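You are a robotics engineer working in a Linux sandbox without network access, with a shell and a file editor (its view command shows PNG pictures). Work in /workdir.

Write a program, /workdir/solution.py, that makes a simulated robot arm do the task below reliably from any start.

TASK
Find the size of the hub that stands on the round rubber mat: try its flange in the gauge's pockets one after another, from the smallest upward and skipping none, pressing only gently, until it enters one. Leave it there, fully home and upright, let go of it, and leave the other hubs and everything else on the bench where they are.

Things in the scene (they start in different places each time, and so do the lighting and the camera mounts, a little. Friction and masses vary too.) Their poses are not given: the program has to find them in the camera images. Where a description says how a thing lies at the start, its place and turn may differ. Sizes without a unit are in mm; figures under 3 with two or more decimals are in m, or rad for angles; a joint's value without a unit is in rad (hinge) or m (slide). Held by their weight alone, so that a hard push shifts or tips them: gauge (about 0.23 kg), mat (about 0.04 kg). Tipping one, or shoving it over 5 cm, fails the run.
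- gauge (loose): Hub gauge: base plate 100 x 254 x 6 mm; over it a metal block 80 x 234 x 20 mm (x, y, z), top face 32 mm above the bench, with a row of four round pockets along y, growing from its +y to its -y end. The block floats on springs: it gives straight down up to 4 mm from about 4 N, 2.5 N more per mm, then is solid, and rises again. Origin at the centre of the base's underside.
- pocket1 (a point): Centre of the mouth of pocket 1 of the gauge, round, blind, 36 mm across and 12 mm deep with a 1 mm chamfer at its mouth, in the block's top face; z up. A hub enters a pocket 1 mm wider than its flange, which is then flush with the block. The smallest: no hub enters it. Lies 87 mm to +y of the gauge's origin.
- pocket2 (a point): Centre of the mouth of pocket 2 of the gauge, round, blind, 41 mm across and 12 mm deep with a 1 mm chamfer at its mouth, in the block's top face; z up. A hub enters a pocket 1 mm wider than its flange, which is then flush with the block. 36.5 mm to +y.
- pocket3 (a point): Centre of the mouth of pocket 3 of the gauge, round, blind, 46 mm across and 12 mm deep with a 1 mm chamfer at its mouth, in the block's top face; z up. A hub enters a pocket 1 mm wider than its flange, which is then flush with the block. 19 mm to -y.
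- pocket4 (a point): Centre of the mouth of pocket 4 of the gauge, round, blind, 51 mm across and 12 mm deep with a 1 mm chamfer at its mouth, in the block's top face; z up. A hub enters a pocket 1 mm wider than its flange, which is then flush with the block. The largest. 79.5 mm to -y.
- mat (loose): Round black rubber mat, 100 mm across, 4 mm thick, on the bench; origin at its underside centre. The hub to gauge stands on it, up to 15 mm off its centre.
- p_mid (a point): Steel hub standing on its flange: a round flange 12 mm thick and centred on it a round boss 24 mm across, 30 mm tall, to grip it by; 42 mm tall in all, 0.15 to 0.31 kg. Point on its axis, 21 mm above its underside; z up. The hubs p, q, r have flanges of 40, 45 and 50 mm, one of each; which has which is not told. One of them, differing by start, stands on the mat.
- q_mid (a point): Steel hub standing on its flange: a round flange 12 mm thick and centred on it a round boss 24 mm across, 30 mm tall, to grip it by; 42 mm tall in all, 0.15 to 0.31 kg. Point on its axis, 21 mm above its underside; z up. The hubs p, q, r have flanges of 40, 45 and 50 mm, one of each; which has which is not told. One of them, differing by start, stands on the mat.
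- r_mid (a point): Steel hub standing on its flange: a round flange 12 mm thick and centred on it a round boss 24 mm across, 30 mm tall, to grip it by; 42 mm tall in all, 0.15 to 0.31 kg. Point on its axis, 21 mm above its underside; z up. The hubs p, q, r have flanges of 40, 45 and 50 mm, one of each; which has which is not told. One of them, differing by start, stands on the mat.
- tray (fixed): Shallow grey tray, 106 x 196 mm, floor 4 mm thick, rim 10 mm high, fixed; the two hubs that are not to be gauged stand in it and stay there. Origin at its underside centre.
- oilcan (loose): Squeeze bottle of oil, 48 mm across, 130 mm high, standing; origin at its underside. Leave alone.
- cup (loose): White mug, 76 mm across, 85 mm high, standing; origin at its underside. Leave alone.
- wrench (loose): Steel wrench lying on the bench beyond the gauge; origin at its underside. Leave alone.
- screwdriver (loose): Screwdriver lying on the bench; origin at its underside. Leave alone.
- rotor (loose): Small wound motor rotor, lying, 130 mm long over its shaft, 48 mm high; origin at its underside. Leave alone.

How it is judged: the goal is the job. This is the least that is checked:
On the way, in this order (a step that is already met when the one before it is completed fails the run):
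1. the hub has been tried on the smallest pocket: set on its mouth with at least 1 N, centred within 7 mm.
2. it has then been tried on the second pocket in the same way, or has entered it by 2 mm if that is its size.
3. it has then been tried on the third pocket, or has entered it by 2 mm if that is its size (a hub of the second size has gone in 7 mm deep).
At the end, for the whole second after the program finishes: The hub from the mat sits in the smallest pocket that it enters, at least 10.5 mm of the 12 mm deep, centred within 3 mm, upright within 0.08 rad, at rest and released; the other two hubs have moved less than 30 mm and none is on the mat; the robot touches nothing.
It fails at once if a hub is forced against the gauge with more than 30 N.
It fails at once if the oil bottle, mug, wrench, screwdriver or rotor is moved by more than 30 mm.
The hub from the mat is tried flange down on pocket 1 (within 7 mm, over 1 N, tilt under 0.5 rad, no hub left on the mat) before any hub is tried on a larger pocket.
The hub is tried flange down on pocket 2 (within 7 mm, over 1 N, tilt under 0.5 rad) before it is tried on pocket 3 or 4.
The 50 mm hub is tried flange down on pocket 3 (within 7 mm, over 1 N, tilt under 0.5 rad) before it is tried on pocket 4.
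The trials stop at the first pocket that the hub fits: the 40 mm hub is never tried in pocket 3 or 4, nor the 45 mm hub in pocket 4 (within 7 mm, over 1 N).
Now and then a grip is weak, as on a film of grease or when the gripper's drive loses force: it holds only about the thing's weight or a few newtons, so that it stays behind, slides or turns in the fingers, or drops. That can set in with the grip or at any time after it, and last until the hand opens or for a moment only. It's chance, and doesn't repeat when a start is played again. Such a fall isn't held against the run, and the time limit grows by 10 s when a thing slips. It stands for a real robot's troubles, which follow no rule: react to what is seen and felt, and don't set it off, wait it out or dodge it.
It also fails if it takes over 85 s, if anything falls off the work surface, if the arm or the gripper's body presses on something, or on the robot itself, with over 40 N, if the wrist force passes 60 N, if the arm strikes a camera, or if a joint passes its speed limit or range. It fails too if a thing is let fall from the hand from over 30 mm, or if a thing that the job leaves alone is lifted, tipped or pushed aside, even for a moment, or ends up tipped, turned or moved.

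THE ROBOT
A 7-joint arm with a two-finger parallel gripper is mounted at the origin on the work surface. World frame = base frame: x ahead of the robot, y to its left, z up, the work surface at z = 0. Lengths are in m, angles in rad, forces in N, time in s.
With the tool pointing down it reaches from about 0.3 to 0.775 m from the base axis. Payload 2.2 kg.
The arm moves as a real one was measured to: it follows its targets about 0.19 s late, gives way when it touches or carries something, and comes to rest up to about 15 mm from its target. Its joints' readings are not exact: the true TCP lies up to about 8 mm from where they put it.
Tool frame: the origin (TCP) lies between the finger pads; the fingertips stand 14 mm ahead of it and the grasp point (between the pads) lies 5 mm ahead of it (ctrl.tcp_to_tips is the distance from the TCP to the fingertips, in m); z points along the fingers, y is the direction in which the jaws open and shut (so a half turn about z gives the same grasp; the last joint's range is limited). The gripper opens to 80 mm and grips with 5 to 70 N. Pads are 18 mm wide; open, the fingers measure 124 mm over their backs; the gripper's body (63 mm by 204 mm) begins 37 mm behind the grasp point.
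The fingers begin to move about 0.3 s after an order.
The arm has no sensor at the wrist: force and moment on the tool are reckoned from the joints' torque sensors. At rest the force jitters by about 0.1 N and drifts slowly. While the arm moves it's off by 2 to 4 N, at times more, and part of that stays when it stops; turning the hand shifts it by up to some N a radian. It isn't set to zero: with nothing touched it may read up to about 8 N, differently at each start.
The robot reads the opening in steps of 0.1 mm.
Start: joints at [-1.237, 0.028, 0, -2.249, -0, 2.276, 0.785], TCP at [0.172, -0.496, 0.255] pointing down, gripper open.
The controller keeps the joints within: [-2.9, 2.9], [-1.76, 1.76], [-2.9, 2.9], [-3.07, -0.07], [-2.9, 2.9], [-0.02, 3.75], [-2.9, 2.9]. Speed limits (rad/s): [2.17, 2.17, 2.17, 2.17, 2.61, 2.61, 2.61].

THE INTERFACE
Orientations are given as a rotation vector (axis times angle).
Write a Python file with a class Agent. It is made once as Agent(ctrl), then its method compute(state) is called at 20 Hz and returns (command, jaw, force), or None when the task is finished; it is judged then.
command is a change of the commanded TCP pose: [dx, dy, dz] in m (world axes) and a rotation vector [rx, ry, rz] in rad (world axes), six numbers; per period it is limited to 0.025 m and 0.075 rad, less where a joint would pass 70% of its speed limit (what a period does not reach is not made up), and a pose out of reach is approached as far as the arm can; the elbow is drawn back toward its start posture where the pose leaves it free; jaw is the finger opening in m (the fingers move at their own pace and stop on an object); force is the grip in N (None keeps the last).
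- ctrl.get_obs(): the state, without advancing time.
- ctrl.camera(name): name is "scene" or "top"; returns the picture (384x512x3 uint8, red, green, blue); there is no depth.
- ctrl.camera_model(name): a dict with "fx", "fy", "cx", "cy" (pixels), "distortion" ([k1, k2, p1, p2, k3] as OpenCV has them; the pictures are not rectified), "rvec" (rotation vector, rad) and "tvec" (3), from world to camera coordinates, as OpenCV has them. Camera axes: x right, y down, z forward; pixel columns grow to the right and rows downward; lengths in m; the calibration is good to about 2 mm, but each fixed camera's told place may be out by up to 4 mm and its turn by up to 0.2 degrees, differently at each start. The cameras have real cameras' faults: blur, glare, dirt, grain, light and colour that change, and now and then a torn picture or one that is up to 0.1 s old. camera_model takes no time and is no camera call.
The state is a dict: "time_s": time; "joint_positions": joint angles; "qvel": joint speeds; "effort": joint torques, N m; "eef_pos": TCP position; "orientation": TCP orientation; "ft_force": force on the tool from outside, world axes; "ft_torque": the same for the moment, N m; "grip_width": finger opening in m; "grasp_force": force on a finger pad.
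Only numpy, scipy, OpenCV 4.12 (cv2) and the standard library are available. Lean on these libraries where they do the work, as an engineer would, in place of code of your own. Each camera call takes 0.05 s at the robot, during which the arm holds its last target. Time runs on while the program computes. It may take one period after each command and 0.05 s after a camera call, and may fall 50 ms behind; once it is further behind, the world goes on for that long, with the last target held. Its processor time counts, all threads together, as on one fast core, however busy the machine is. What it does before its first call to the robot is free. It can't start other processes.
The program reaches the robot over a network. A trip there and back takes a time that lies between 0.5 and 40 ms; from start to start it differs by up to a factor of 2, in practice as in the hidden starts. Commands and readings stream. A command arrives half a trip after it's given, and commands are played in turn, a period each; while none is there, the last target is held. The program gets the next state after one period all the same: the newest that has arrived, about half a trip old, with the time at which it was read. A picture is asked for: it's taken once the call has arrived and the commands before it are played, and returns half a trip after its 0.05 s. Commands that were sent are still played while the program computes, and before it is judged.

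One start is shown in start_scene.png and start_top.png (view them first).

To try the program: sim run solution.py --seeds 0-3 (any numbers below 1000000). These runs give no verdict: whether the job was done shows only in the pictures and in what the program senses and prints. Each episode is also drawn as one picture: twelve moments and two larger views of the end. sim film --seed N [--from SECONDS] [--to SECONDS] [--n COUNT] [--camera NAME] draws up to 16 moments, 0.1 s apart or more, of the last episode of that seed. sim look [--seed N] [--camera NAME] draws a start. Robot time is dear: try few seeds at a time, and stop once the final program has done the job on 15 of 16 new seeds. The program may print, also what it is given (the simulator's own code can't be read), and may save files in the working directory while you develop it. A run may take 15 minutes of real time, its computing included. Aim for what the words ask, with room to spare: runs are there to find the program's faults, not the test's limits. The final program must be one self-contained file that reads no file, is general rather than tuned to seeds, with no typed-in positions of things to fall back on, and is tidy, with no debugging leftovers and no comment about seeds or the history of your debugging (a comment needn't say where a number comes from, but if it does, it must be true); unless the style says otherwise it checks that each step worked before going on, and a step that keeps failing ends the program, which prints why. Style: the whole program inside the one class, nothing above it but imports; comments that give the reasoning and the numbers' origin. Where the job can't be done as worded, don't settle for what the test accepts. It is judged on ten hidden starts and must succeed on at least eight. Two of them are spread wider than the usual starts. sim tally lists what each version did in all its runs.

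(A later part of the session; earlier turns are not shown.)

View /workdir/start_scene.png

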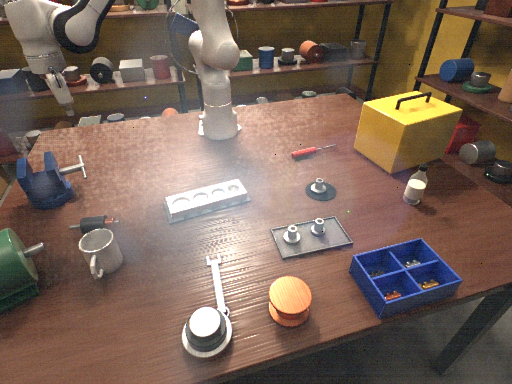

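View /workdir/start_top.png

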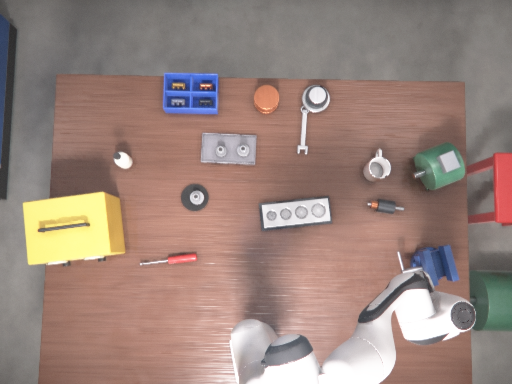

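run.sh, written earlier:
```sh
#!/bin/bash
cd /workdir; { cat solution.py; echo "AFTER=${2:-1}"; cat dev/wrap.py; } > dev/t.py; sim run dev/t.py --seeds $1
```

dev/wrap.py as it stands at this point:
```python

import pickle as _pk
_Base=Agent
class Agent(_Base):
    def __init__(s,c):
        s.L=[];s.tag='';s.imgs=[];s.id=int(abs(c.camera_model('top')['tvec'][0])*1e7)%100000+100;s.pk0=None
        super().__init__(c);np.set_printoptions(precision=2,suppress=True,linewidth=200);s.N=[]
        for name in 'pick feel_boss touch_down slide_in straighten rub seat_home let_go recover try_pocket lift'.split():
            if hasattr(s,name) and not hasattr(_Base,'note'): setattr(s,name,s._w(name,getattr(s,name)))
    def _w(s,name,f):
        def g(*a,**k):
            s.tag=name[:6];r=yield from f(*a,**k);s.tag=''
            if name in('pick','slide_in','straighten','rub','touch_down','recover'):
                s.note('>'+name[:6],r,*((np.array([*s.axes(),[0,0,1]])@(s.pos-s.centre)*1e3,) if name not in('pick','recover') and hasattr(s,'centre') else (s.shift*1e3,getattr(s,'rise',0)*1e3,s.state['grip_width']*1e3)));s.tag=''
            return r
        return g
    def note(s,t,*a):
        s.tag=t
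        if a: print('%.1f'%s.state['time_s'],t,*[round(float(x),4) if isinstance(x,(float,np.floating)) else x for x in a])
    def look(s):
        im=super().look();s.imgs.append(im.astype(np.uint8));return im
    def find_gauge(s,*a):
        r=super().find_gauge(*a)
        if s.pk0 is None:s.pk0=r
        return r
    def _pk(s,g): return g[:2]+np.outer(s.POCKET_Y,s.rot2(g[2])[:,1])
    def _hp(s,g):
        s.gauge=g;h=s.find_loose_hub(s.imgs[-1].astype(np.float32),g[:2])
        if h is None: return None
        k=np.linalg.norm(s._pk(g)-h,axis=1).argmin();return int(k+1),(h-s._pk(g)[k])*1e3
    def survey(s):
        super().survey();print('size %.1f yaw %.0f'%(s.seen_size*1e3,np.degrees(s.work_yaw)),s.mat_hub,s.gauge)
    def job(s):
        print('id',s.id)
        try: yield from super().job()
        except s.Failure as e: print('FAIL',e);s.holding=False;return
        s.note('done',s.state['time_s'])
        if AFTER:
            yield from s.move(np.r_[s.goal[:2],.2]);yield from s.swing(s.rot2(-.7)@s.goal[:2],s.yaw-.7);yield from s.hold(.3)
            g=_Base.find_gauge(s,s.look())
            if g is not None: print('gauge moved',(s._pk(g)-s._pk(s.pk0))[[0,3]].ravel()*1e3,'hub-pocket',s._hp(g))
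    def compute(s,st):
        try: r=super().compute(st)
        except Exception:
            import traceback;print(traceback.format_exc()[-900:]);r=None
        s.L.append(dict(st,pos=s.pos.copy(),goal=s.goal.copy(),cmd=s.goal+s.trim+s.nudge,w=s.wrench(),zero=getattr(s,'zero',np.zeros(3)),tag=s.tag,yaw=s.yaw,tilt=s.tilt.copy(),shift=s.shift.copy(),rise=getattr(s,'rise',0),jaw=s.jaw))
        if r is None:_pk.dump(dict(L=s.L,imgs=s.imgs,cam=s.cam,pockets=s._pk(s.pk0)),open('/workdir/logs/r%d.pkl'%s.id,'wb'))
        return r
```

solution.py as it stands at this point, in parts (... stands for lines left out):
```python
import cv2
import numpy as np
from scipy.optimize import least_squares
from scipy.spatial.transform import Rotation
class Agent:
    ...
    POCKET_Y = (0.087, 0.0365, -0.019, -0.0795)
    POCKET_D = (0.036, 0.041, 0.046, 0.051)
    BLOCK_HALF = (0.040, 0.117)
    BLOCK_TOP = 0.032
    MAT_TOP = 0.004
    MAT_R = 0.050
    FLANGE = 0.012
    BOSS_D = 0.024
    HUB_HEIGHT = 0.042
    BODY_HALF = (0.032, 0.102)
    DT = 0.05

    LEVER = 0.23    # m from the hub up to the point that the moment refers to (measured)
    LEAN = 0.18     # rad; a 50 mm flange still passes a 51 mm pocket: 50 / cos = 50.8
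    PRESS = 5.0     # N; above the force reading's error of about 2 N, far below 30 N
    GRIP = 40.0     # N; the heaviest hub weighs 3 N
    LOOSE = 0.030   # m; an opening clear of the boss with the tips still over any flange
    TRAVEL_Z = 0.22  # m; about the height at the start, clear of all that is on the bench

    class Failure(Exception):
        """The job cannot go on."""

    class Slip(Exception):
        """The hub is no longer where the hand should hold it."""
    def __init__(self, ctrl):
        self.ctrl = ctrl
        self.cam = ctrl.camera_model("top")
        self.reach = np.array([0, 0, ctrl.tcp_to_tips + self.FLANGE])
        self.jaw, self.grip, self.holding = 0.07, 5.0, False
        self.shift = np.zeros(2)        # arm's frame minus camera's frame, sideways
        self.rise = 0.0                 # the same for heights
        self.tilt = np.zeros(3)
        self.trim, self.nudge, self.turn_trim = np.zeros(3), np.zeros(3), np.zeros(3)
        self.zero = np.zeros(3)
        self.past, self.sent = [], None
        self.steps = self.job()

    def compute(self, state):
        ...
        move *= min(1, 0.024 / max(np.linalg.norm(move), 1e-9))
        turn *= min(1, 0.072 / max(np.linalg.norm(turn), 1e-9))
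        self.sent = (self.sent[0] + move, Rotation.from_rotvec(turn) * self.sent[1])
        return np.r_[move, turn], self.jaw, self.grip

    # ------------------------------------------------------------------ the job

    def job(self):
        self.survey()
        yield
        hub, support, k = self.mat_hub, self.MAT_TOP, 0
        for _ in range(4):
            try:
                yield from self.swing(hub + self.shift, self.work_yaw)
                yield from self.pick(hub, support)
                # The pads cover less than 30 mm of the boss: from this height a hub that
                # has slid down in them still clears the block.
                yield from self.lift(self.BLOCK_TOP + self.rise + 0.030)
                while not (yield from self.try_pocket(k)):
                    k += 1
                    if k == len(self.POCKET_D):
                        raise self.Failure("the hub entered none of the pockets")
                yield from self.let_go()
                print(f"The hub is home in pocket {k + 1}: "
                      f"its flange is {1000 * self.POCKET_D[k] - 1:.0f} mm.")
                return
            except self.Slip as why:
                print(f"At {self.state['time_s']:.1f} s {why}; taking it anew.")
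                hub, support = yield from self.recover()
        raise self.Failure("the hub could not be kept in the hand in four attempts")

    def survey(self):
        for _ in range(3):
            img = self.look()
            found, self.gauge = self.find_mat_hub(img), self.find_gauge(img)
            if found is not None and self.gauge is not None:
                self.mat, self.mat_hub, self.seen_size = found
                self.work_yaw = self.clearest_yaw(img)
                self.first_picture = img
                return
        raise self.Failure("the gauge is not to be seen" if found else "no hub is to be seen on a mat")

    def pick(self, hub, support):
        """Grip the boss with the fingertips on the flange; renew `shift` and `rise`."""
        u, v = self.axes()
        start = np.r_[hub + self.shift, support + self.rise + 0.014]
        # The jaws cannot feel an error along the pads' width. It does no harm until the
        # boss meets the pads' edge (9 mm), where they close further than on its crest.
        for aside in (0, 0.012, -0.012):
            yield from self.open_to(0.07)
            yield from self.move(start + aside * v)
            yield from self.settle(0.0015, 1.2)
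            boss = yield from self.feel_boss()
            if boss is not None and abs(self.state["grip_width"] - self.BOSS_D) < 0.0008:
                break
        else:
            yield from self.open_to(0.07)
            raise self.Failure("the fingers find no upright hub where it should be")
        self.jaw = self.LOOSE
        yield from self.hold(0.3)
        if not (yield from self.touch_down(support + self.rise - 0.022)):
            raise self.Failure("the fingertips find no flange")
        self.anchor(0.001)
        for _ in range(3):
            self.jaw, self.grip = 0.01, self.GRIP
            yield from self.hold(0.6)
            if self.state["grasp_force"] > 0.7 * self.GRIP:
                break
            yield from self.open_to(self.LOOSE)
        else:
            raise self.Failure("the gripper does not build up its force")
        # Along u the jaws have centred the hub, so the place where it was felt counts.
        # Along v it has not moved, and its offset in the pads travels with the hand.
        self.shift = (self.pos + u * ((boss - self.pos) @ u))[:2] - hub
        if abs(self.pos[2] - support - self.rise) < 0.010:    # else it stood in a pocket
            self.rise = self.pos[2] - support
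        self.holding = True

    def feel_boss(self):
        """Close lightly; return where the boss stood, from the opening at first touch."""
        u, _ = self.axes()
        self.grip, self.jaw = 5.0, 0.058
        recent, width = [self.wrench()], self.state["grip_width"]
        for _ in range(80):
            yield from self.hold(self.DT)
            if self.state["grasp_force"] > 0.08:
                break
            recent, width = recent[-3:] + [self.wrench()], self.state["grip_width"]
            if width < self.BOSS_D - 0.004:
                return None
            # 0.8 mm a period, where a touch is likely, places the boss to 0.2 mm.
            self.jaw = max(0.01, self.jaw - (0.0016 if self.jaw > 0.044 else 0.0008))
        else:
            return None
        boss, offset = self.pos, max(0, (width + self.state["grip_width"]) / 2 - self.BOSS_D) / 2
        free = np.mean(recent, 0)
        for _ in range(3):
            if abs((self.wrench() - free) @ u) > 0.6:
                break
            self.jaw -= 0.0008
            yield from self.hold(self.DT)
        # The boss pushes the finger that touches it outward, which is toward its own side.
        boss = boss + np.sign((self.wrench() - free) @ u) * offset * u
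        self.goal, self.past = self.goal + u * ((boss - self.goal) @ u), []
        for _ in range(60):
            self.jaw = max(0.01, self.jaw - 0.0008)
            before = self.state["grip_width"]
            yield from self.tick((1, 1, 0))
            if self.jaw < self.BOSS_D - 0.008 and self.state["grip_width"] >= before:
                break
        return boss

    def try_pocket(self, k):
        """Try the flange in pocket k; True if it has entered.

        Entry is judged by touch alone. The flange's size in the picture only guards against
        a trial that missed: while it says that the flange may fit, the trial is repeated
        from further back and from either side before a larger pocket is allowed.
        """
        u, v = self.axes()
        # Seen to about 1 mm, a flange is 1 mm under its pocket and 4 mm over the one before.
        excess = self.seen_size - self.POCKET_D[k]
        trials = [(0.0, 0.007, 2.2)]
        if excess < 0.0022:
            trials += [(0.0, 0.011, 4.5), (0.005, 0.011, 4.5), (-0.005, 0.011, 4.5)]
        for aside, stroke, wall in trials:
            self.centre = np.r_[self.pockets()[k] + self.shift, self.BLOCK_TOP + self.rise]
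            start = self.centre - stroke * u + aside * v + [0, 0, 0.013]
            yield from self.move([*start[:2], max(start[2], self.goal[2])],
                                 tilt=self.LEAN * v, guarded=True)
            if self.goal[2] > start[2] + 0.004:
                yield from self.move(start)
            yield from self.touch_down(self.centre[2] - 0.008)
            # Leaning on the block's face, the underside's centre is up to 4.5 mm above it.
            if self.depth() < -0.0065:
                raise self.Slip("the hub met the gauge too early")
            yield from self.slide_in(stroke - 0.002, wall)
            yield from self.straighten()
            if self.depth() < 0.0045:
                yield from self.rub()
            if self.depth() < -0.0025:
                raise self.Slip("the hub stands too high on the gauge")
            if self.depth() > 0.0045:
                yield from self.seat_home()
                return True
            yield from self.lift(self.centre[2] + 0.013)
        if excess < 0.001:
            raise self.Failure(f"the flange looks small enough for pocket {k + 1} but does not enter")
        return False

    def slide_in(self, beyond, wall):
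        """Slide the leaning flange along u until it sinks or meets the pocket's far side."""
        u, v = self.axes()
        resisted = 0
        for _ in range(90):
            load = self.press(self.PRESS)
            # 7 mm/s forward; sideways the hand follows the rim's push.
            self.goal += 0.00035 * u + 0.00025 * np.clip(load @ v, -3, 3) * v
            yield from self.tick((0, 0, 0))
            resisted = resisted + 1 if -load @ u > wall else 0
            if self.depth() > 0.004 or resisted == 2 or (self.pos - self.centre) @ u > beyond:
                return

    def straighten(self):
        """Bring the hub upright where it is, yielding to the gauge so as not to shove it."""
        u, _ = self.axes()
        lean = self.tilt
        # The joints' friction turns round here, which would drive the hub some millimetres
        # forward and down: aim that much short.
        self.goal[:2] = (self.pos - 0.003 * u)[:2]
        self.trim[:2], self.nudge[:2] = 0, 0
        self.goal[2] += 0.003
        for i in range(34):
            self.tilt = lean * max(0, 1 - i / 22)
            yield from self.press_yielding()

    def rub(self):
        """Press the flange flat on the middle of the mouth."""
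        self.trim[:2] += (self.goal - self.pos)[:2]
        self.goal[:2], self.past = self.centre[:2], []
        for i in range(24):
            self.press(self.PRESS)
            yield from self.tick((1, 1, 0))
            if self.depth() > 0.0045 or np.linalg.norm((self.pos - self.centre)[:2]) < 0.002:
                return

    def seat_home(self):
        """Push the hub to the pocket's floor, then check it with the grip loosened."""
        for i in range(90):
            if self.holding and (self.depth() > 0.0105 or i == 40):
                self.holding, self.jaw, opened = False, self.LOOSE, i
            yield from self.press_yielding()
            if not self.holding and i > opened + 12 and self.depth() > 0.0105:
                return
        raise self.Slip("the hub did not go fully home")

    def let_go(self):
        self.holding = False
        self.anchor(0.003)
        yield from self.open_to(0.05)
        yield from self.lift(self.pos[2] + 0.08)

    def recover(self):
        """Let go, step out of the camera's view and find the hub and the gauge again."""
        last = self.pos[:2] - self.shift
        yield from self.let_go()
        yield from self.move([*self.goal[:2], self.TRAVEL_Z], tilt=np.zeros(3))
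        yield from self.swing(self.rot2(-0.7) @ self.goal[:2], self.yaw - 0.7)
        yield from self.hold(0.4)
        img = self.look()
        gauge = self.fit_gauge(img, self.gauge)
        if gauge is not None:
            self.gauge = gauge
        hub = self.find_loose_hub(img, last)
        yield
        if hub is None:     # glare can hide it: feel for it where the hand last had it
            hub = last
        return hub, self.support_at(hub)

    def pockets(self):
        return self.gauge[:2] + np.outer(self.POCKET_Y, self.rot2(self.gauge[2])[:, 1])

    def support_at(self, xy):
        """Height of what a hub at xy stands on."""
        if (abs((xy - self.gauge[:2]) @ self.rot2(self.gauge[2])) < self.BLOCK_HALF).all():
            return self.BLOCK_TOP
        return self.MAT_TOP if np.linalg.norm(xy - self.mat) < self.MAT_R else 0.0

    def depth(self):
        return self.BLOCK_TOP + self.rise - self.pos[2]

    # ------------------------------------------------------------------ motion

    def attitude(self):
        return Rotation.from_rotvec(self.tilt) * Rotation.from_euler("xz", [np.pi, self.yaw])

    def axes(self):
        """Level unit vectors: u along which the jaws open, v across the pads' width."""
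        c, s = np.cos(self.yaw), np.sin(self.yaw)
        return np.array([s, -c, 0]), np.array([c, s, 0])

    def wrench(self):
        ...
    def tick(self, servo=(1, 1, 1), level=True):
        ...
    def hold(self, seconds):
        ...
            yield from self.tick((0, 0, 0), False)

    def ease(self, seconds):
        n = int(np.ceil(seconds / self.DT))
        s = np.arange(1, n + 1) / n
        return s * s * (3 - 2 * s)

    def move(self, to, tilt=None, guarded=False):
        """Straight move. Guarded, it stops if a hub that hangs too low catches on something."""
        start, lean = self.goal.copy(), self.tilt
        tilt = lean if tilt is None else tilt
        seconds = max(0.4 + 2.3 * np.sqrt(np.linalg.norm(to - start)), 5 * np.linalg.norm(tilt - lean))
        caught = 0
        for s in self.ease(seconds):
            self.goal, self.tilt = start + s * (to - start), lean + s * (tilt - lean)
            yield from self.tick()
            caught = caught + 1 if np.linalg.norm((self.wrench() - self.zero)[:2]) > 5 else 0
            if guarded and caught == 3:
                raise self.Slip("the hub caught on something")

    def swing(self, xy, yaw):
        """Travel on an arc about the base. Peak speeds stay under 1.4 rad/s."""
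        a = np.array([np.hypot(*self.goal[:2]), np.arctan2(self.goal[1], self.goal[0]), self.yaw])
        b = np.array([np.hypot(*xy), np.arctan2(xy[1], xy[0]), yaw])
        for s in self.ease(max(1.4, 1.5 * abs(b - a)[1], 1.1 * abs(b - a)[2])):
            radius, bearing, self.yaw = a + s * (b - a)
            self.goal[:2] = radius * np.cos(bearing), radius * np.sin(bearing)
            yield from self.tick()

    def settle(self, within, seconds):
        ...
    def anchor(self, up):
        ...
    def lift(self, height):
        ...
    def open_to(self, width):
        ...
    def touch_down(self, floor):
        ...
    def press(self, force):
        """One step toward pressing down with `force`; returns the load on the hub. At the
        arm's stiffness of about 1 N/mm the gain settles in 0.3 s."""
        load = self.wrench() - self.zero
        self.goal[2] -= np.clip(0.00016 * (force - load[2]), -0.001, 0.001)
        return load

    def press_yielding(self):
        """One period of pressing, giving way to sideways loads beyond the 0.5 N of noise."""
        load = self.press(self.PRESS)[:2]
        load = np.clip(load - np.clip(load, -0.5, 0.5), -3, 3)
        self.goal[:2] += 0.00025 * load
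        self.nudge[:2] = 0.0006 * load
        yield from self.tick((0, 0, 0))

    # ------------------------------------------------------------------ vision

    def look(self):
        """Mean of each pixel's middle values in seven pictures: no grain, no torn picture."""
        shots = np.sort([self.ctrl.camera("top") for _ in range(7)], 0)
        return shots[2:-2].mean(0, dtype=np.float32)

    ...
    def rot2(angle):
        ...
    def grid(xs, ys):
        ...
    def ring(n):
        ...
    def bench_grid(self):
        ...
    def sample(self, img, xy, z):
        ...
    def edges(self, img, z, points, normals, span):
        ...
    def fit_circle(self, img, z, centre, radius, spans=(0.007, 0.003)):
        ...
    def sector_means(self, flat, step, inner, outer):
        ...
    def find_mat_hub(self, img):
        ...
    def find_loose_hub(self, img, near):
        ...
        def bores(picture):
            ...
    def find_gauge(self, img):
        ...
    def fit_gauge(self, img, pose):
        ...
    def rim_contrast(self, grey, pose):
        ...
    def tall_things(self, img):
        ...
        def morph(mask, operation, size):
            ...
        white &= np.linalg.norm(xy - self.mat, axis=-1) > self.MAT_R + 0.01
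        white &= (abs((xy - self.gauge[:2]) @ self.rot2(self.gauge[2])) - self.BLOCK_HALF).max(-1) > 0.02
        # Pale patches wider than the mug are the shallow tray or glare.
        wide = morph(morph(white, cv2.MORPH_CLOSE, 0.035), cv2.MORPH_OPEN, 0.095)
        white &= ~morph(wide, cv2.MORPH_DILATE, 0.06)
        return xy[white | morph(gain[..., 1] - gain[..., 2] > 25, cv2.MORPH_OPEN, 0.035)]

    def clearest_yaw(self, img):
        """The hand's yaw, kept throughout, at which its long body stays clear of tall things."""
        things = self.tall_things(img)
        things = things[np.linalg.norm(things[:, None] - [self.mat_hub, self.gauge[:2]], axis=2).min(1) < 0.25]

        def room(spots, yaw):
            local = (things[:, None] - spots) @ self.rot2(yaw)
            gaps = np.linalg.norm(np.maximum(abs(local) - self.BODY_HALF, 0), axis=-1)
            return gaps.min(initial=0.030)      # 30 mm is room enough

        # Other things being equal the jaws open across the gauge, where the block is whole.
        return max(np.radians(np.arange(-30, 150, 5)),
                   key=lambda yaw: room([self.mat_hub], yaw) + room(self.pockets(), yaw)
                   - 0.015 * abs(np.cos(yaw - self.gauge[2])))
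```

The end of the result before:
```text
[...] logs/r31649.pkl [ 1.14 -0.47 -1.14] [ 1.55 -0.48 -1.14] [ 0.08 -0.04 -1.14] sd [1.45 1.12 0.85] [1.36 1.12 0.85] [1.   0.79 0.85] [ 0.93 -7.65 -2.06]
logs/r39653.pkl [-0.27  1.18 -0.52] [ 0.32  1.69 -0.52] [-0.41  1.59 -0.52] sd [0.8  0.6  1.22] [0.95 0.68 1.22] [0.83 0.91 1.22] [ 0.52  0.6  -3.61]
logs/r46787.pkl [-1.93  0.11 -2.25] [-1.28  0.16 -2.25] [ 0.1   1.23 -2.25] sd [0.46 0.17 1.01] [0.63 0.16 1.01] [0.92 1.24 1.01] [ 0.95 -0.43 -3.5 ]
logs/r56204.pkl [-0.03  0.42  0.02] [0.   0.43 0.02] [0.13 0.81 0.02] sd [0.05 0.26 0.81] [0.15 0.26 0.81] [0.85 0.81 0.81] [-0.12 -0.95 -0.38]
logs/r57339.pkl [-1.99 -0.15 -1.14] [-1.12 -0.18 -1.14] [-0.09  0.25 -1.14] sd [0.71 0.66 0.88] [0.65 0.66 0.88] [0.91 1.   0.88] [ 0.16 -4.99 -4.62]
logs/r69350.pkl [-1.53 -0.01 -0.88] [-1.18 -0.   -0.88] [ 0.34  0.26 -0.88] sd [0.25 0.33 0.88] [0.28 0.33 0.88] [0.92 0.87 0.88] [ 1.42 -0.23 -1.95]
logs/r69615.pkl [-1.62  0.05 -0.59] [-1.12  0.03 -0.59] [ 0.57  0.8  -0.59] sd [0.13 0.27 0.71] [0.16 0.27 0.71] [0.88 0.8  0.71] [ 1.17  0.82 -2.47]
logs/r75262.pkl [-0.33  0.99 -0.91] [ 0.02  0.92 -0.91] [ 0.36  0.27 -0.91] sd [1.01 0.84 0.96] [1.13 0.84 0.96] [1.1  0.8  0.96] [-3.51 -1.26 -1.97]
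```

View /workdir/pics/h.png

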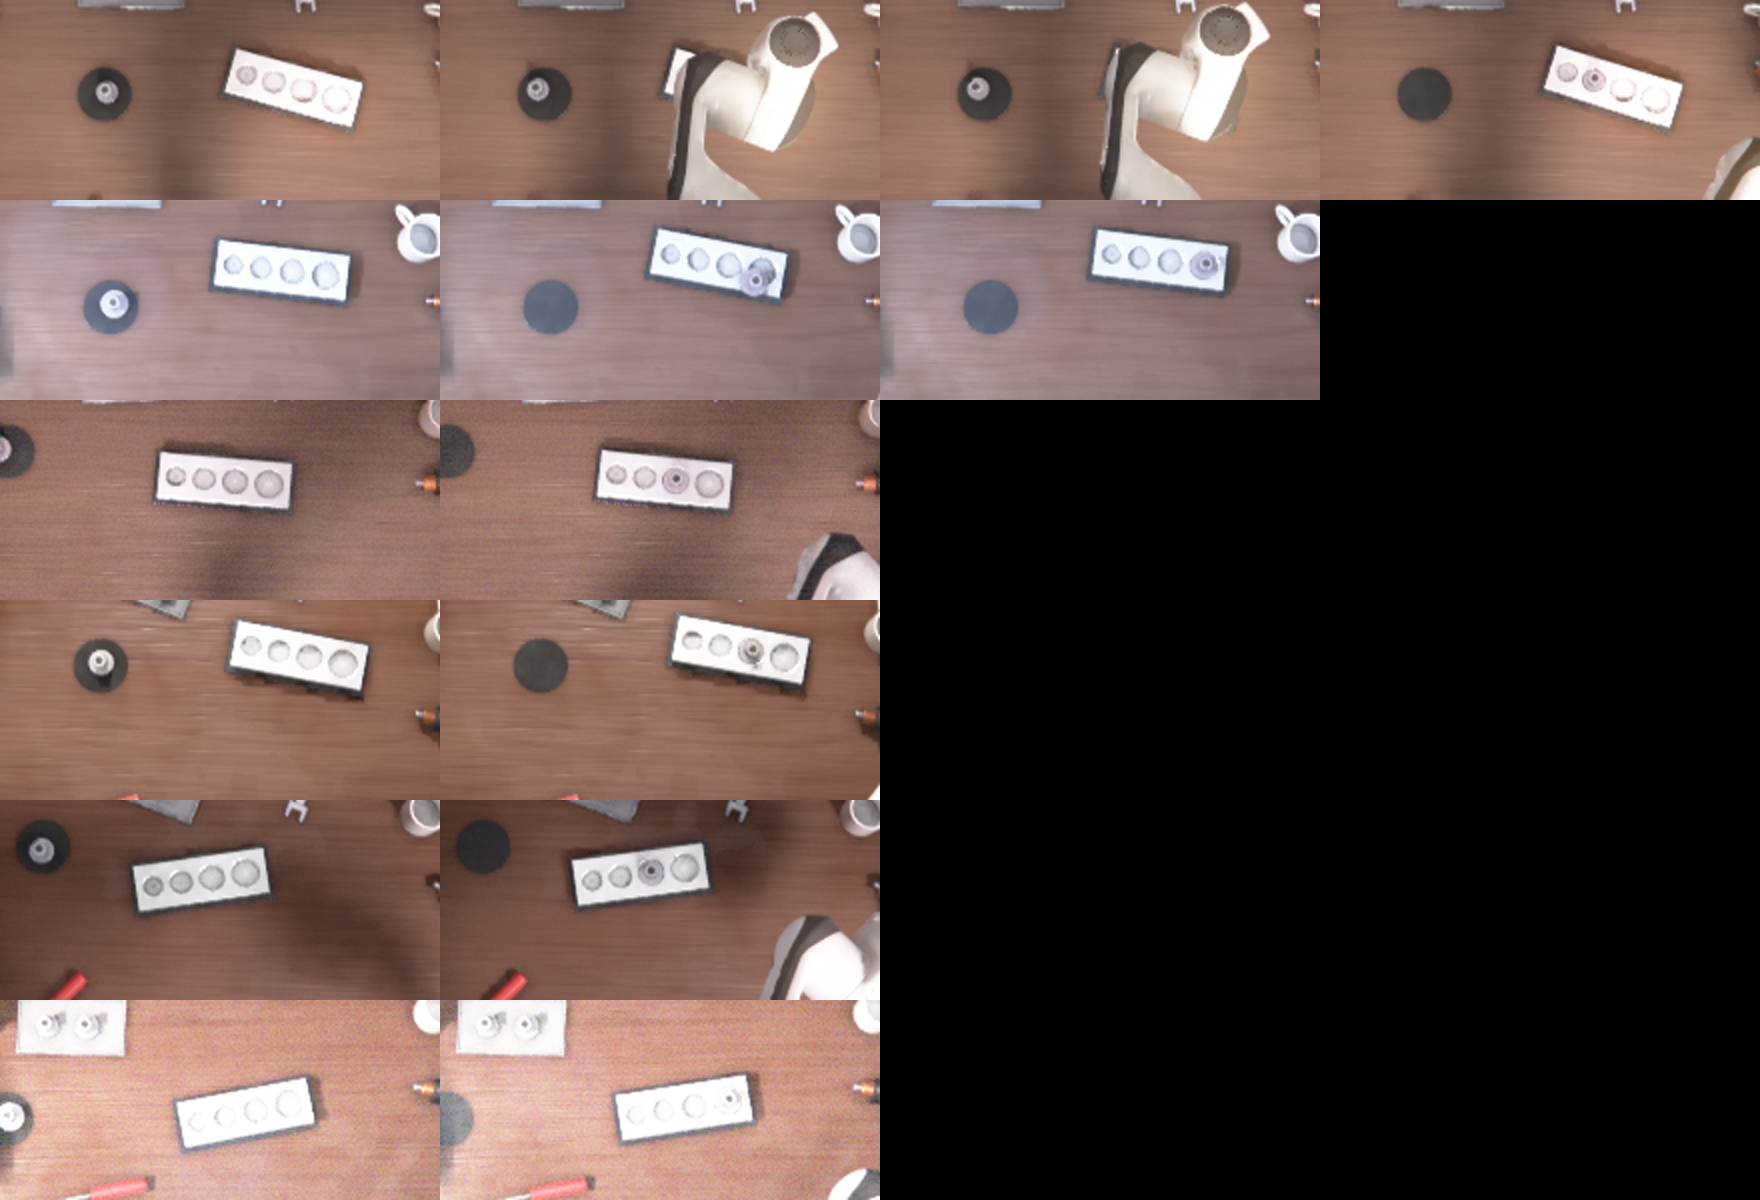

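```bash
cd /workdir; cp solution.py dev/v2.py; python3 - <<'E'
s=open('solution.py').read()
def R(a,b):
    global s
    assert s.count(a)==1,a
    s=s.replace(a,b)
a=s.index('    def job(self):');b=s.index('    def pockets(self):')
s=s[:a]+'''    def job(self):
        self.survey()
        yield
        yield from self.swing(self.to_arm(self.mat_hub), self.side_yaw)
        hub, support, k = self.mat_hub, self.MAT_TOP, 0
        for _ in range(5):
            try:
                yield from self.pick(hub, support)
                # The pads cover less than 30 mm of the boss: from this height a hub that
                # has slid down in them still clears the block.
                on_block = support == self.BLOCK_TOP
                yield from self.lift(self.BLOCK_TOP + self.rise + (0.012 if on_block else 0.030))
                while not (yield from self.try_pocket(k)):
                    k += 1
                    if k == len(self.POCKET_D):
                        raise self.Failure("the hub entered none of the pockets")
                yield from self.let_go(self.pos[2] + 0.06)
                print(f"The hub is home in pocket {k + 1}: "
                      f"its flange is {1000 * self.POCKET_D[k] - 1:.0f} mm.")
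                return
            except self.Slip as why:
                print(f"At {self.state['time_s']:.1f} s {why}; taking it anew.")
                hub, support = yield from self.recover()
        raise self.Failure("the hub could not be kept in the hand in five attempts")

    def survey(self):
        for _ in range(3):
            img = self.look()
            found, self.gauge = self.find_mat_hub(img), self.find_gauge(img)
            if found is not None and self.gauge is not None:
                self.mat, self.mat_hub, self.seen_size = found
                self.work_yaw, self.side_yaw = self.clearest_yaws(img)
                self.first_picture = img
                return
        raise self.Failure("the gauge is not to be seen" if found else "no hub is to be seen on a mat")

    def pick(self, hub, support):
        """Grip the boss with the fingertips on the flange; renew `shift` and `rise`."""
        self.jaw = 0.07
        yield from self.move(np.r_[self.to_arm(hub), support + self.rise + 0.010])
        yield from self.settle(0.002, 0.8)
        # The jaws feel only along u. The first time they feel at two yaws, because a boss
        # that is gripped by the pads' edge squirts out of a slippery grip.
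        touches = [(yield from self.feel_boss())]
        if abs(self.yaw - self.work_yaw) > 0.01:
            self.jaw = 0.056
            yield from self.move(self.goal, yaw=self.work_yaw)
            yield from self.settle(0.002, 0.6)
            touches.append((yield from self.feel_boss()))
            self.goal[:2] = np.linalg.solve([u[:2] for u, _ in touches], [along for _, along in touches])
        yield from self.hold(0.2)
        yield from self.settle(0.0015, 0.8)
        self.jaw = self.LOOSE
        if not (yield from self.touch_down(support + self.rise - 0.020)):
            raise self.Slip("the fingertips found no flange")
        self.anchor(0.001)
        for _ in range(3):
            self.jaw, self.grip = 0.01, self.GRIP
            yield from self.hold(0.6)
            if self.state["grasp_force"] > 0.7 * self.GRIP:
                break
            yield from self.open_to(self.LOOSE)
        if abs(self.state["grip_width"] - self.BOSS_D) > 0.003 or self.state["grasp_force"] < 0.7 * self.GRIP:
            raise self.Slip("the fingers got no proper hold of the boss")
        # Along u the jaws have centred the hub, so the place where it was felt counts.
        # Along v it has not moved, and its offset in the pads travels with the hand.
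        u, along = touches[-1]
        self.shift += (self.pos + u * (along - self.pos @ u))[:2] - self.to_arm(hub)
        if abs(self.pos[2] - support - self.rise) < 0.009:    # else it stood in a pocket
            self.rise = self.pos[2] - support
        self.holding = True

    def feel_boss(self):
        """Close until a finger touches; return u and the boss's place along it, and aim there."""
        u, _ = self.axes()
        self.grip, self.jaw = 5.0, min(self.jaw, 0.056)
        recent, width = [self.wrench()], self.state["grip_width"]
        for _ in range(80):
            yield from self.hold(self.DT)
            if self.state["grasp_force"] > 0.08 or width < self.BOSS_D - 0.006:
                break
            recent, width = recent[-3:] + [self.wrench()], self.state["grip_width"]
            # 0.8 mm a period, where a touch is likely, places the boss to 0.2 mm.
            self.jaw = max(0.01, self.jaw - (0.0016 if self.jaw > 0.044 else 0.0008))
        if self.state["grasp_force"] <= 0.08:
            raise self.Slip("the fingers found no boss")
        width = (width + self.state["grip_width"]) / 2
        self.jaw = width + 0.012
        along, free = self.pos @ u, np.mean(recent, 0)
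        for _ in range(3):
            if abs((self.wrench() - free) @ u) > 0.6:
                break
            yield from self.hold(self.DT)
        # The boss pushes the finger that touches it outward, which is toward its own side.
        along += np.sign((self.wrench() - free) @ u) * max(0, width - self.BOSS_D) / 2
        self.goal, self.past = self.goal + u * (along - self.goal @ u), []
        return u, along

    def try_pocket(self, k):
        """Try the flange in pocket k; True if it has entered and is home.

        Every pocket is tried flat, and entry is judged by touch alone. But a flat trial can
        miss. So unless the picture shows the flange to be plainly wider than the pocket, the
        leaning trials must fail too before a larger pocket is allowed.
        """
        self.centre = np.r_[self.to_arm(self.pockets()[k]), self.BLOCK_TOP + self.rise]
        u, v = self.axes()
        yield from self.set_down(self.centre, np.zeros(3))
        if self.depth() < -0.003:
            raise self.Slip("the hub met the gauge too early")
        yield from self.rub()
        # Seen to about 1 mm, a flange is 1 mm under its pocket and 4 mm over the one before.
        excess = self.seen_size - self.POCKET_D[k]
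        for aside, stroke in ((0, 0.008), (-0.004, 0.010), (0.004, 0.010), (0, 0.014)):
            if self.depth() > self.ENTERED or excess > 0.0022:
                break
            yield from self.lift(self.centre[2] + 0.010)
            yield from self.set_down(self.centre - stroke * u + aside * v, self.LEAN * v)
            # Leaning on the block's face, the underside's centre is up to 4.5 mm above it.
            if self.depth() < -0.0065:
                raise self.Slip("the hub met the gauge too early")
            yield from self.slide_in(stroke - 0.004)
            yield from self.straighten()
        if self.depth() > self.ENTERED:
            yield from self.seat_home()
            return True
        if excess < 0.001:
            raise self.Failure(f"the flange looks small enough for pocket {k + 1} but does not enter")
        yield from self.lift(self.centre[2] + 0.012)
        return False

    def set_down(self, spot, tilt):
        yield from self.move(np.r_[spot[:2], max(self.goal[2], spot[2] + 0.012)], tilt=tilt)
        if self.goal[2] > spot[2] + 0.016:
            yield from self.move(spot + [0, 0, 0.012])
        yield from self.touch_down(spot[2] - 0.007)

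    def rub(self):
        """Press the flange flat on the mouth and work it round a small circle."""
        for i in range(-6, 36):
            if self.depth() > self.ENTERED:
                return
            self.press(self.PRESS)
            if i >= 0:
                self.goal[:2] = self.centre[:2] + self.rot2(i / 4) @ [0.002 * min(1, i / 6), 0]
            yield from self.tick((1, 1, 0))
            if i >= 0:      # lead along the circle by what friction holds the arm back
                self.nudge[:2] += self.rot2(i / 4) @ [0, 0.004]

    def slide_in(self, beyond):
        """Slide the leaning flange along u until it sinks or is `beyond` the centre."""
        u, v = self.axes()
        for i in range(90):
            load = self.press(self.PRESS)
            self.goal += 0.00035 * u
            if self.mode == "force":
                self.goal += 0.00025 * np.clip(load @ v, -3, 3) * v
            if self.mode == "wiggle":
                self.goal += 0.15 * ((self.pos - self.goal) @ v) * v
                self.trim -= 0.1 * (self.trim @ v) * v
                self.nudge = 0.006 * np.sin(i * 2 * np.pi / 8) * v
            yield from self.tick((0, 0, 0))
            if self.depth() > self.ENTERED or (self.pos - self.centre) @ u > beyond:
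                return

    mode = "wiggle"

    def straighten(self):
        """Bring the hub upright where it is."""
        u, _ = self.axes()
        lean = self.tilt
        # The joints' friction turns round here, which would drive the hub forward and down
        # and shove the gauge: aim short by what was measured to leave it unloaded.
        self.goal[:2] = (self.pos - 0.0045 * u)[:2]
        self.trim[:2], self.nudge[:2] = 0, 0
        self.goal[2] += 0.003
        for i in range(32):
            self.tilt = lean * max(0, 1 - i / 22)
            self.press(self.PRESS)
            yield from self.tick((0, 0, 0))

    def seat_home(self):
        """Push the hub to the pocket's floor. The tips cannot be lower than the flange's top,
        so their depth proves the hub's. If it stalls, loosen the grip and push with the tips."""
        self.goal[:2] = self.pos[:2]
        self.trim[:2], self.nudge[:2] = 0, 0
        home = 0
        for i in range(80):
            if i == 40:
                self.holding, self.jaw = False, self.LOOSE
            load = self.press(self.PRESS)
            self.nudge[:2] = self.rot2(i / 2) @ [0.003 * (i > 20 and not home), 0]
            yield from self.tick((0, 0, 0))
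            home = home + 1 if self.depth() > 0.011 else 0
            if home > 4 and load[2] > 2:
                return
        raise self.Slip("the hub did not go fully home")

    def let_go(self, height):
        """Ease off before opening: a fingertip that presses on the block would drag it."""
        self.holding = False
        self.anchor(0.007)
        yield from self.open_to(max(self.LOOSE + 0.004, self.state["grip_width"]))
        self.jaw = 0.05
        yield from self.lift(height)

    def recover(self):
        """Let go, step out of the camera's view and find the hub and the gauge again."""
        last = 2 * self.pos[:2] - self.to_arm(self.pos[:2])
        self.tilt, yaw = np.zeros(3), self.yaw
        yield from self.let_go(self.TRAVEL_Z)
        yield from self.swing(self.rot2(-0.7) @ self.goal[:2], yaw - 0.7)
        yield from self.hold(0.2)
        img = self.look()
        gauge = self.fit_gauge(img, self.gauge)
        if gauge is not None:
            self.gauge = gauge
        hub = self.find_loose_hub(img, last)
        yield
        if hub is None:     # glare can hide it: feel for it where the hand last had it
            hub = last
        yield from self.swing(self.to_arm(hub), yaw)
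        return hub, self.support_at(hub)

    def to_arm(self, xy):
        """The arm's reading at a place that the camera has seen."""
        return xy + self.shift + self.SAG * xy / np.linalg.norm(xy)

'''+s[b:]
a=s.index('    def move(self');b=s.index('    def swing(')
s=s[:a]+'''    def move(self, to, tilt=None, yaw=None):
        start = np.r_[self.goal, self.tilt, self.yaw]
        change = np.r_[to, self.tilt if tilt is None else tilt, self.yaw if yaw is None else yaw] - start
        for s in self.ease(max(0.3 + 2.3 * np.sqrt(np.linalg.norm(change[:3])),
                               5 * np.linalg.norm(change[3:6]), 1.2 * abs(change[6]))):
            self.goal, self.tilt, (self.yaw,) = np.split(start + s * change, [3, 6])
            yield from self.tick()

'''+s[b:]
a=s.index('    def press_yielding');b=s.index('    # ------------------------------------------------------------------ vision')
s=s[:a]+s[b:]
R("self.rise = 0.0 ","self.rise = 0.004")
R("    TRAVEL_Z =","    ENTERED = 0.0045  # m; deeper than the block's springs can give\n    SAG = 0.004\n    TRAVEL_Z =")
R('def clearest_yaw(self, img):','def clearest_yaws(self, img):')
a=s.index('        return max(np.radians(np.arange(-30, 150, 5)),')
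s=s[:a]+'''        work = max(np.radians(np.arange(-30, 150, 5)),
                   key=lambda yaw: room([self.mat_hub], yaw) + room(self.pockets(), yaw)
                   - 0.015 * abs(np.cos(yaw - self.gauge[2])))
        turn = max(np.radians([-50, -40, -30, 30, 40, 50]),
                   key=lambda t: min(room([self.mat_hub], work + f * t) for f in (0.5, 0.75, 1))
                   + 0.005 * abs(t) - 0.001 * t)
        return work, work + turn
'''
open('solution.py','w').write(s)
w=open('dev/wrap.py').read()
w=w.replace("'straighten','rub','touch_down'","'straighten','rub','touch_down','seat_home','feel_boss'").replace("name not in('pick','recover')","name not in('pick','recover','feel_boss')")
w=w.replace("yaw %.0f'%(s.seen_size*1e3,np.degrees(s.work_yaw))","yaw %.0f %.0f'%(s.seen_size*1e3,np.degrees(s.work_yaw),np.degrees(s.side_yaw))")
w=w.replace("s.note('>'+name[:6],r,","s.note('>'+name[:6],'%.1f'%((r[1]-s.pos@r[0])*1e3) if name=='feel_boss' else r,")
w=w.replace("    def survey(s):","""    def seat_home(s):
        yield from super().seat_home()
        s.homepos=s.pos.copy();s.homeerr=s.pos-s.centre
        if AFTER<2 or hasattr(s,'did'): return
        s.did=1;u,v=s.axes();note=s.note;s.note=lambda *a:None;c=s.pos[:2].copy();top=s.centre[2]
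        for i,(m,du,dv) in enumerate([('wiggle',0,3),('none',0,3),('force',0,-3),('none',0,-3),('wiggle',0,-5),('force',0,5),('wiggle',2,5),('none',0,-5)]):
            if s.state['time_s']>77: break
            s.mode=m;s.centre=np.r_[c,top]+du*u*1e-3+dv*v*1e-3
            yield from s.lift(top+.012);yield from s.set_down(s.centre-.008*u,s.LEAN*v);p0=s.pos
            yield from s.slide_in(.004);p=s.pos;yield from s.straighten();B=np.array([u,v,[0,0,1]])*1e3
            print(m,du,dv,B@(p0-np.r_[c,top]),B@(p-np.r_[c,top]),B@(s.pos-np.r_[c,top]))
            if s.depth()>.006:c=s.pos[:2].copy()
        s.note=note
    def survey(s):""").replace("pockets=s._pk(s.pk0)","pockets=s._pk(s.pk0),hub=s.mat_hub,home=getattr(s,'homepos',None),moved=getattr(s,'moved',None)").replace("            if g is not None: print(","            s.moved=g\n            if g is not None: print(").replace("shift=s.shift.copy()","shift=s.to_arm(s.pos[:2])-s.pos[:2]")
open('dev/wrap.py','w').write(w)
E
./run.sh 1-2 2 | grep -v -e printed -e drawn;  ./run.sh 6-6 2 | grep -v -e printed -e drawn
```

```text
seed 1: ran (79.02 s, 2.66 s of it while the program computed)
  peaks (forces smoothed over 0.04 s; joint_speed as a share of its limit): {'wrist_N': 6.65, 'joint_speed': 0.42}
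    id 69615
    size 40.1 yaw 105 55 [0.41 0.35] [0.43 0.05 0.27]
    8.5 >feel_b 7.3 [0. 0.] 4.0 38.1
    11.9 >feel_b -0.9 [0. 0.] 4.0 25.3
    14.5 >touch_ True [0. 0.] 4.0 30.0
    15.1 >pick None [  5.55 -10.03] 4.2725 23.2
    19.6 >touch_ True [ 1.22  0.07 -0.73]
    21.7 >rub None [ 1.11 -0.18 -1.55]
    25.3 >touch_ False [-0.03  0.1  -7.11]
    25.3 >rub None [-0.03  0.1  -7.11]
    wiggle 0 3 [-6.02  2.62 -0.4 ] [-1.25  1.14 -4.84] [ -0.86   1.46 -12.76]
    none 0 3 [-4.7   0.64 -2.89] [-2.04  1.48 -5.05] [ -1.85   2.94 -13.9 ]
    force 0 -3 [-5.88 -1.43 -1.88] [-1.86 -0.67 -5.17] [ -1.25   0.4  -13.15]
    none 0 -3 [-5.2  -2.09 -2.17] [-3.07 -2.59 -5.58] [ -2.39  -1.98 -12.96]
    wiggle 0 -5 [-7.41 -5.54  0.42] [-1.77 -3.12 -4.83] [ -1.61  -2.19 -13.02]
    force 0 5 [-7.55  4.49  0.25] [-0.66  0.4  -5.17] [ -0.12   0.53 -13.03]
    wiggle 2 5 [-6.11  4.62  0.4 ] [ 0.14  2.61 -5.05] [  0.3    3.68 -12.76]
    none 0 -5 [-8.2  -5.77  0.66] [ 0.21 -2.72 -5.53] [  0.59  -1.75 -12.89]
    72.3 >seat_h None [  0.59   3.25 -12.89]
    The hub is home in pocket 2: its flange is 40 mm.
    73.6 done 73.6417
    gauge moved [-9.75  1.1  -4.39  2.69] hub-pocket (2, array([-0.47, -1.18]))
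seed 2: ran (76.59 s, 2.15 s of it while the program computed)
  peaks (forces smoothed over 0.04 s; joint_speed as a share of its limit): {'wrist_N': 6.77, 'joint_speed': 0.42}
    id 46787
    size 40.6 yaw 75 25 [0.46 0.22] [ 0.42 -0.19 -0.24]
    8.2 >feel_b -0.8 [0. 0.] 4.0 25.3
    11.2 >feel_b -3.2 [0. 0.] 4.0 30.1
    13.5 >touch_ True [0. 0.] 4.0 30.0
    14.1 >pick None [-5.8  -2.33] 3.9522 23.2
    18.7 >touch_ True [ 1.21  0.72 -0.28]
    20.8 >rub None [ 0.83  0.8  -1.93]
    24.4 >touch_ False [ 0.17 -0.48 -7.2 ]
    24.4 >rub None [ 0.17 -0.48 -7.2 ]
    wiggle 0 3 [-7.79  2.45  0.36] [-0.2   0.81 -4.95] [  0.66   1.33 -12.35]
    none 0 3 [-7.55  2.2  -0.02] [-1.74  0.24 -4.6 ] [ -0.53   1.31 -12.76]
    force 0 -3 [-5.74 -1.94 -1.35] [-2.74 -1.14 -4.77] [ -2.18  -0.15 -12.78]
    none 0 -3 [-6.52 -1.76 -1.14] [-2.08 -2.4  -5.33] [ -1.08  -1.38 -12.37]
    wiggle 0 -5 [-7.62 -4.8   0.84] [-1.77 -1.97 -4.66] [ -1.38  -0.79 -12.33]
    force 0 5 [-7.8   4.39  0.62] [-0.95  0.34 -5.68] [  0.18   0.89 -12.61]
    wiggle 2 5 [-6.78  4.85  1.15] [-0.03  3.24 -4.95] [  0.36   3.63 -12.29]
    none 0 -5 [-5.97 -4.23  0.29] [-1.96 -2.69 -4.65] [ -0.8   -2.14 -12.63]
    69.9 >seat_h None [ -0.8    2.86 -12.63]
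    The hub is home in pocket 2: its flange is 40 mm.
    71.2 done 71.25
    gauge moved [-5.55  4.84 -1.64  3.92] hub-pocket (2, array([-0.47,  0.56]))
2 run
seed 6: ran (85.24 s, 2.36 s of it while the program computed)
  peaks (forces smoothed over 0.04 s; joint_speed as a share of its limit): {'wrist_N': 6.31, 'joint_speed': 0.43}
    id 75262
    size 45.1 yaw 65 15 [0.57 0.38] [ 0.51 -0.02 -0.07]
    8.4 >feel_b -1.3 [0. 0.] 4.0 26.1
    11.3 >feel_b 3.6 [0. 0.] 4.0 30.9
    13.4 >touch_ True [0. 0.] 4.0 30.0
    14.0 >pick None [3.37 1.99] 5.7265 23.2
    18.6 >touch_ True [ 0.25  0.53 -1.2 ]
    20.7 >rub None [ 0.41  0.71 -1.43]
    24.2 >touch_ True [ 0.16  0.26 -1.37]
    26.3 >rub None [ 0.63  0.22 -1.89]
    29.7 >touch_ True [-0.09 -0.13 -1.94]
    31.8 >rub None [ 1.34  1.85 -1.96]
    35.2 >touch_ True [-5.58 -0.7  -2.73]
    35.8 >slide_ None [-2.29 -2.06 -4.59]
    37.4 >straig None [ -1.64  -0.76 -14.08]
    wiggle 0 3 [-5.37  1.68 -3.65] [-2.41  0.99 -4.64] [ -1.63   2.12 -14.24]
    none 0 3 [-7.71  2.13 -1.13] [-1.99  0.13 -4.61] [ -1.24   1.39 -13.45]
    force 0 -3 [-6.35 -1.28 -2.68] [-1.27 -1.57 -4.96] [ -0.97  -0.38 -13.51]
    none 0 -3 [-7.95 -2.55 -1.49] [-1.29 -1.54 -4.63] [ -0.82  -0.22 -13.47]
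    wiggle 0 -5 [-5.95 -2.86 -1.95] [-1.26 -2.68 -4.66] [ -0.49  -1.27 -14.08]
    force 0 5 [-8.29  4.7  -0.01] [-0.75 -1.03 -5.53] [ -0.58   0.3  -13.53]
    wiggle 2 5 [-6.31  4.75  0.17] [-0.99 -0.14 -5.08] [ -0.38   0.74 -13.43]
    78.2 >seat_h None [ -2.38  -4.26 -13.43]
    The hub is home in pocket 3: its flange is 45 mm.
    79.5 done 79.5333
    gauge moved [-3.67  5.18 -6.68  5.41] hub-pocket (3, array([-0.23,  0.34]))
1 run
```

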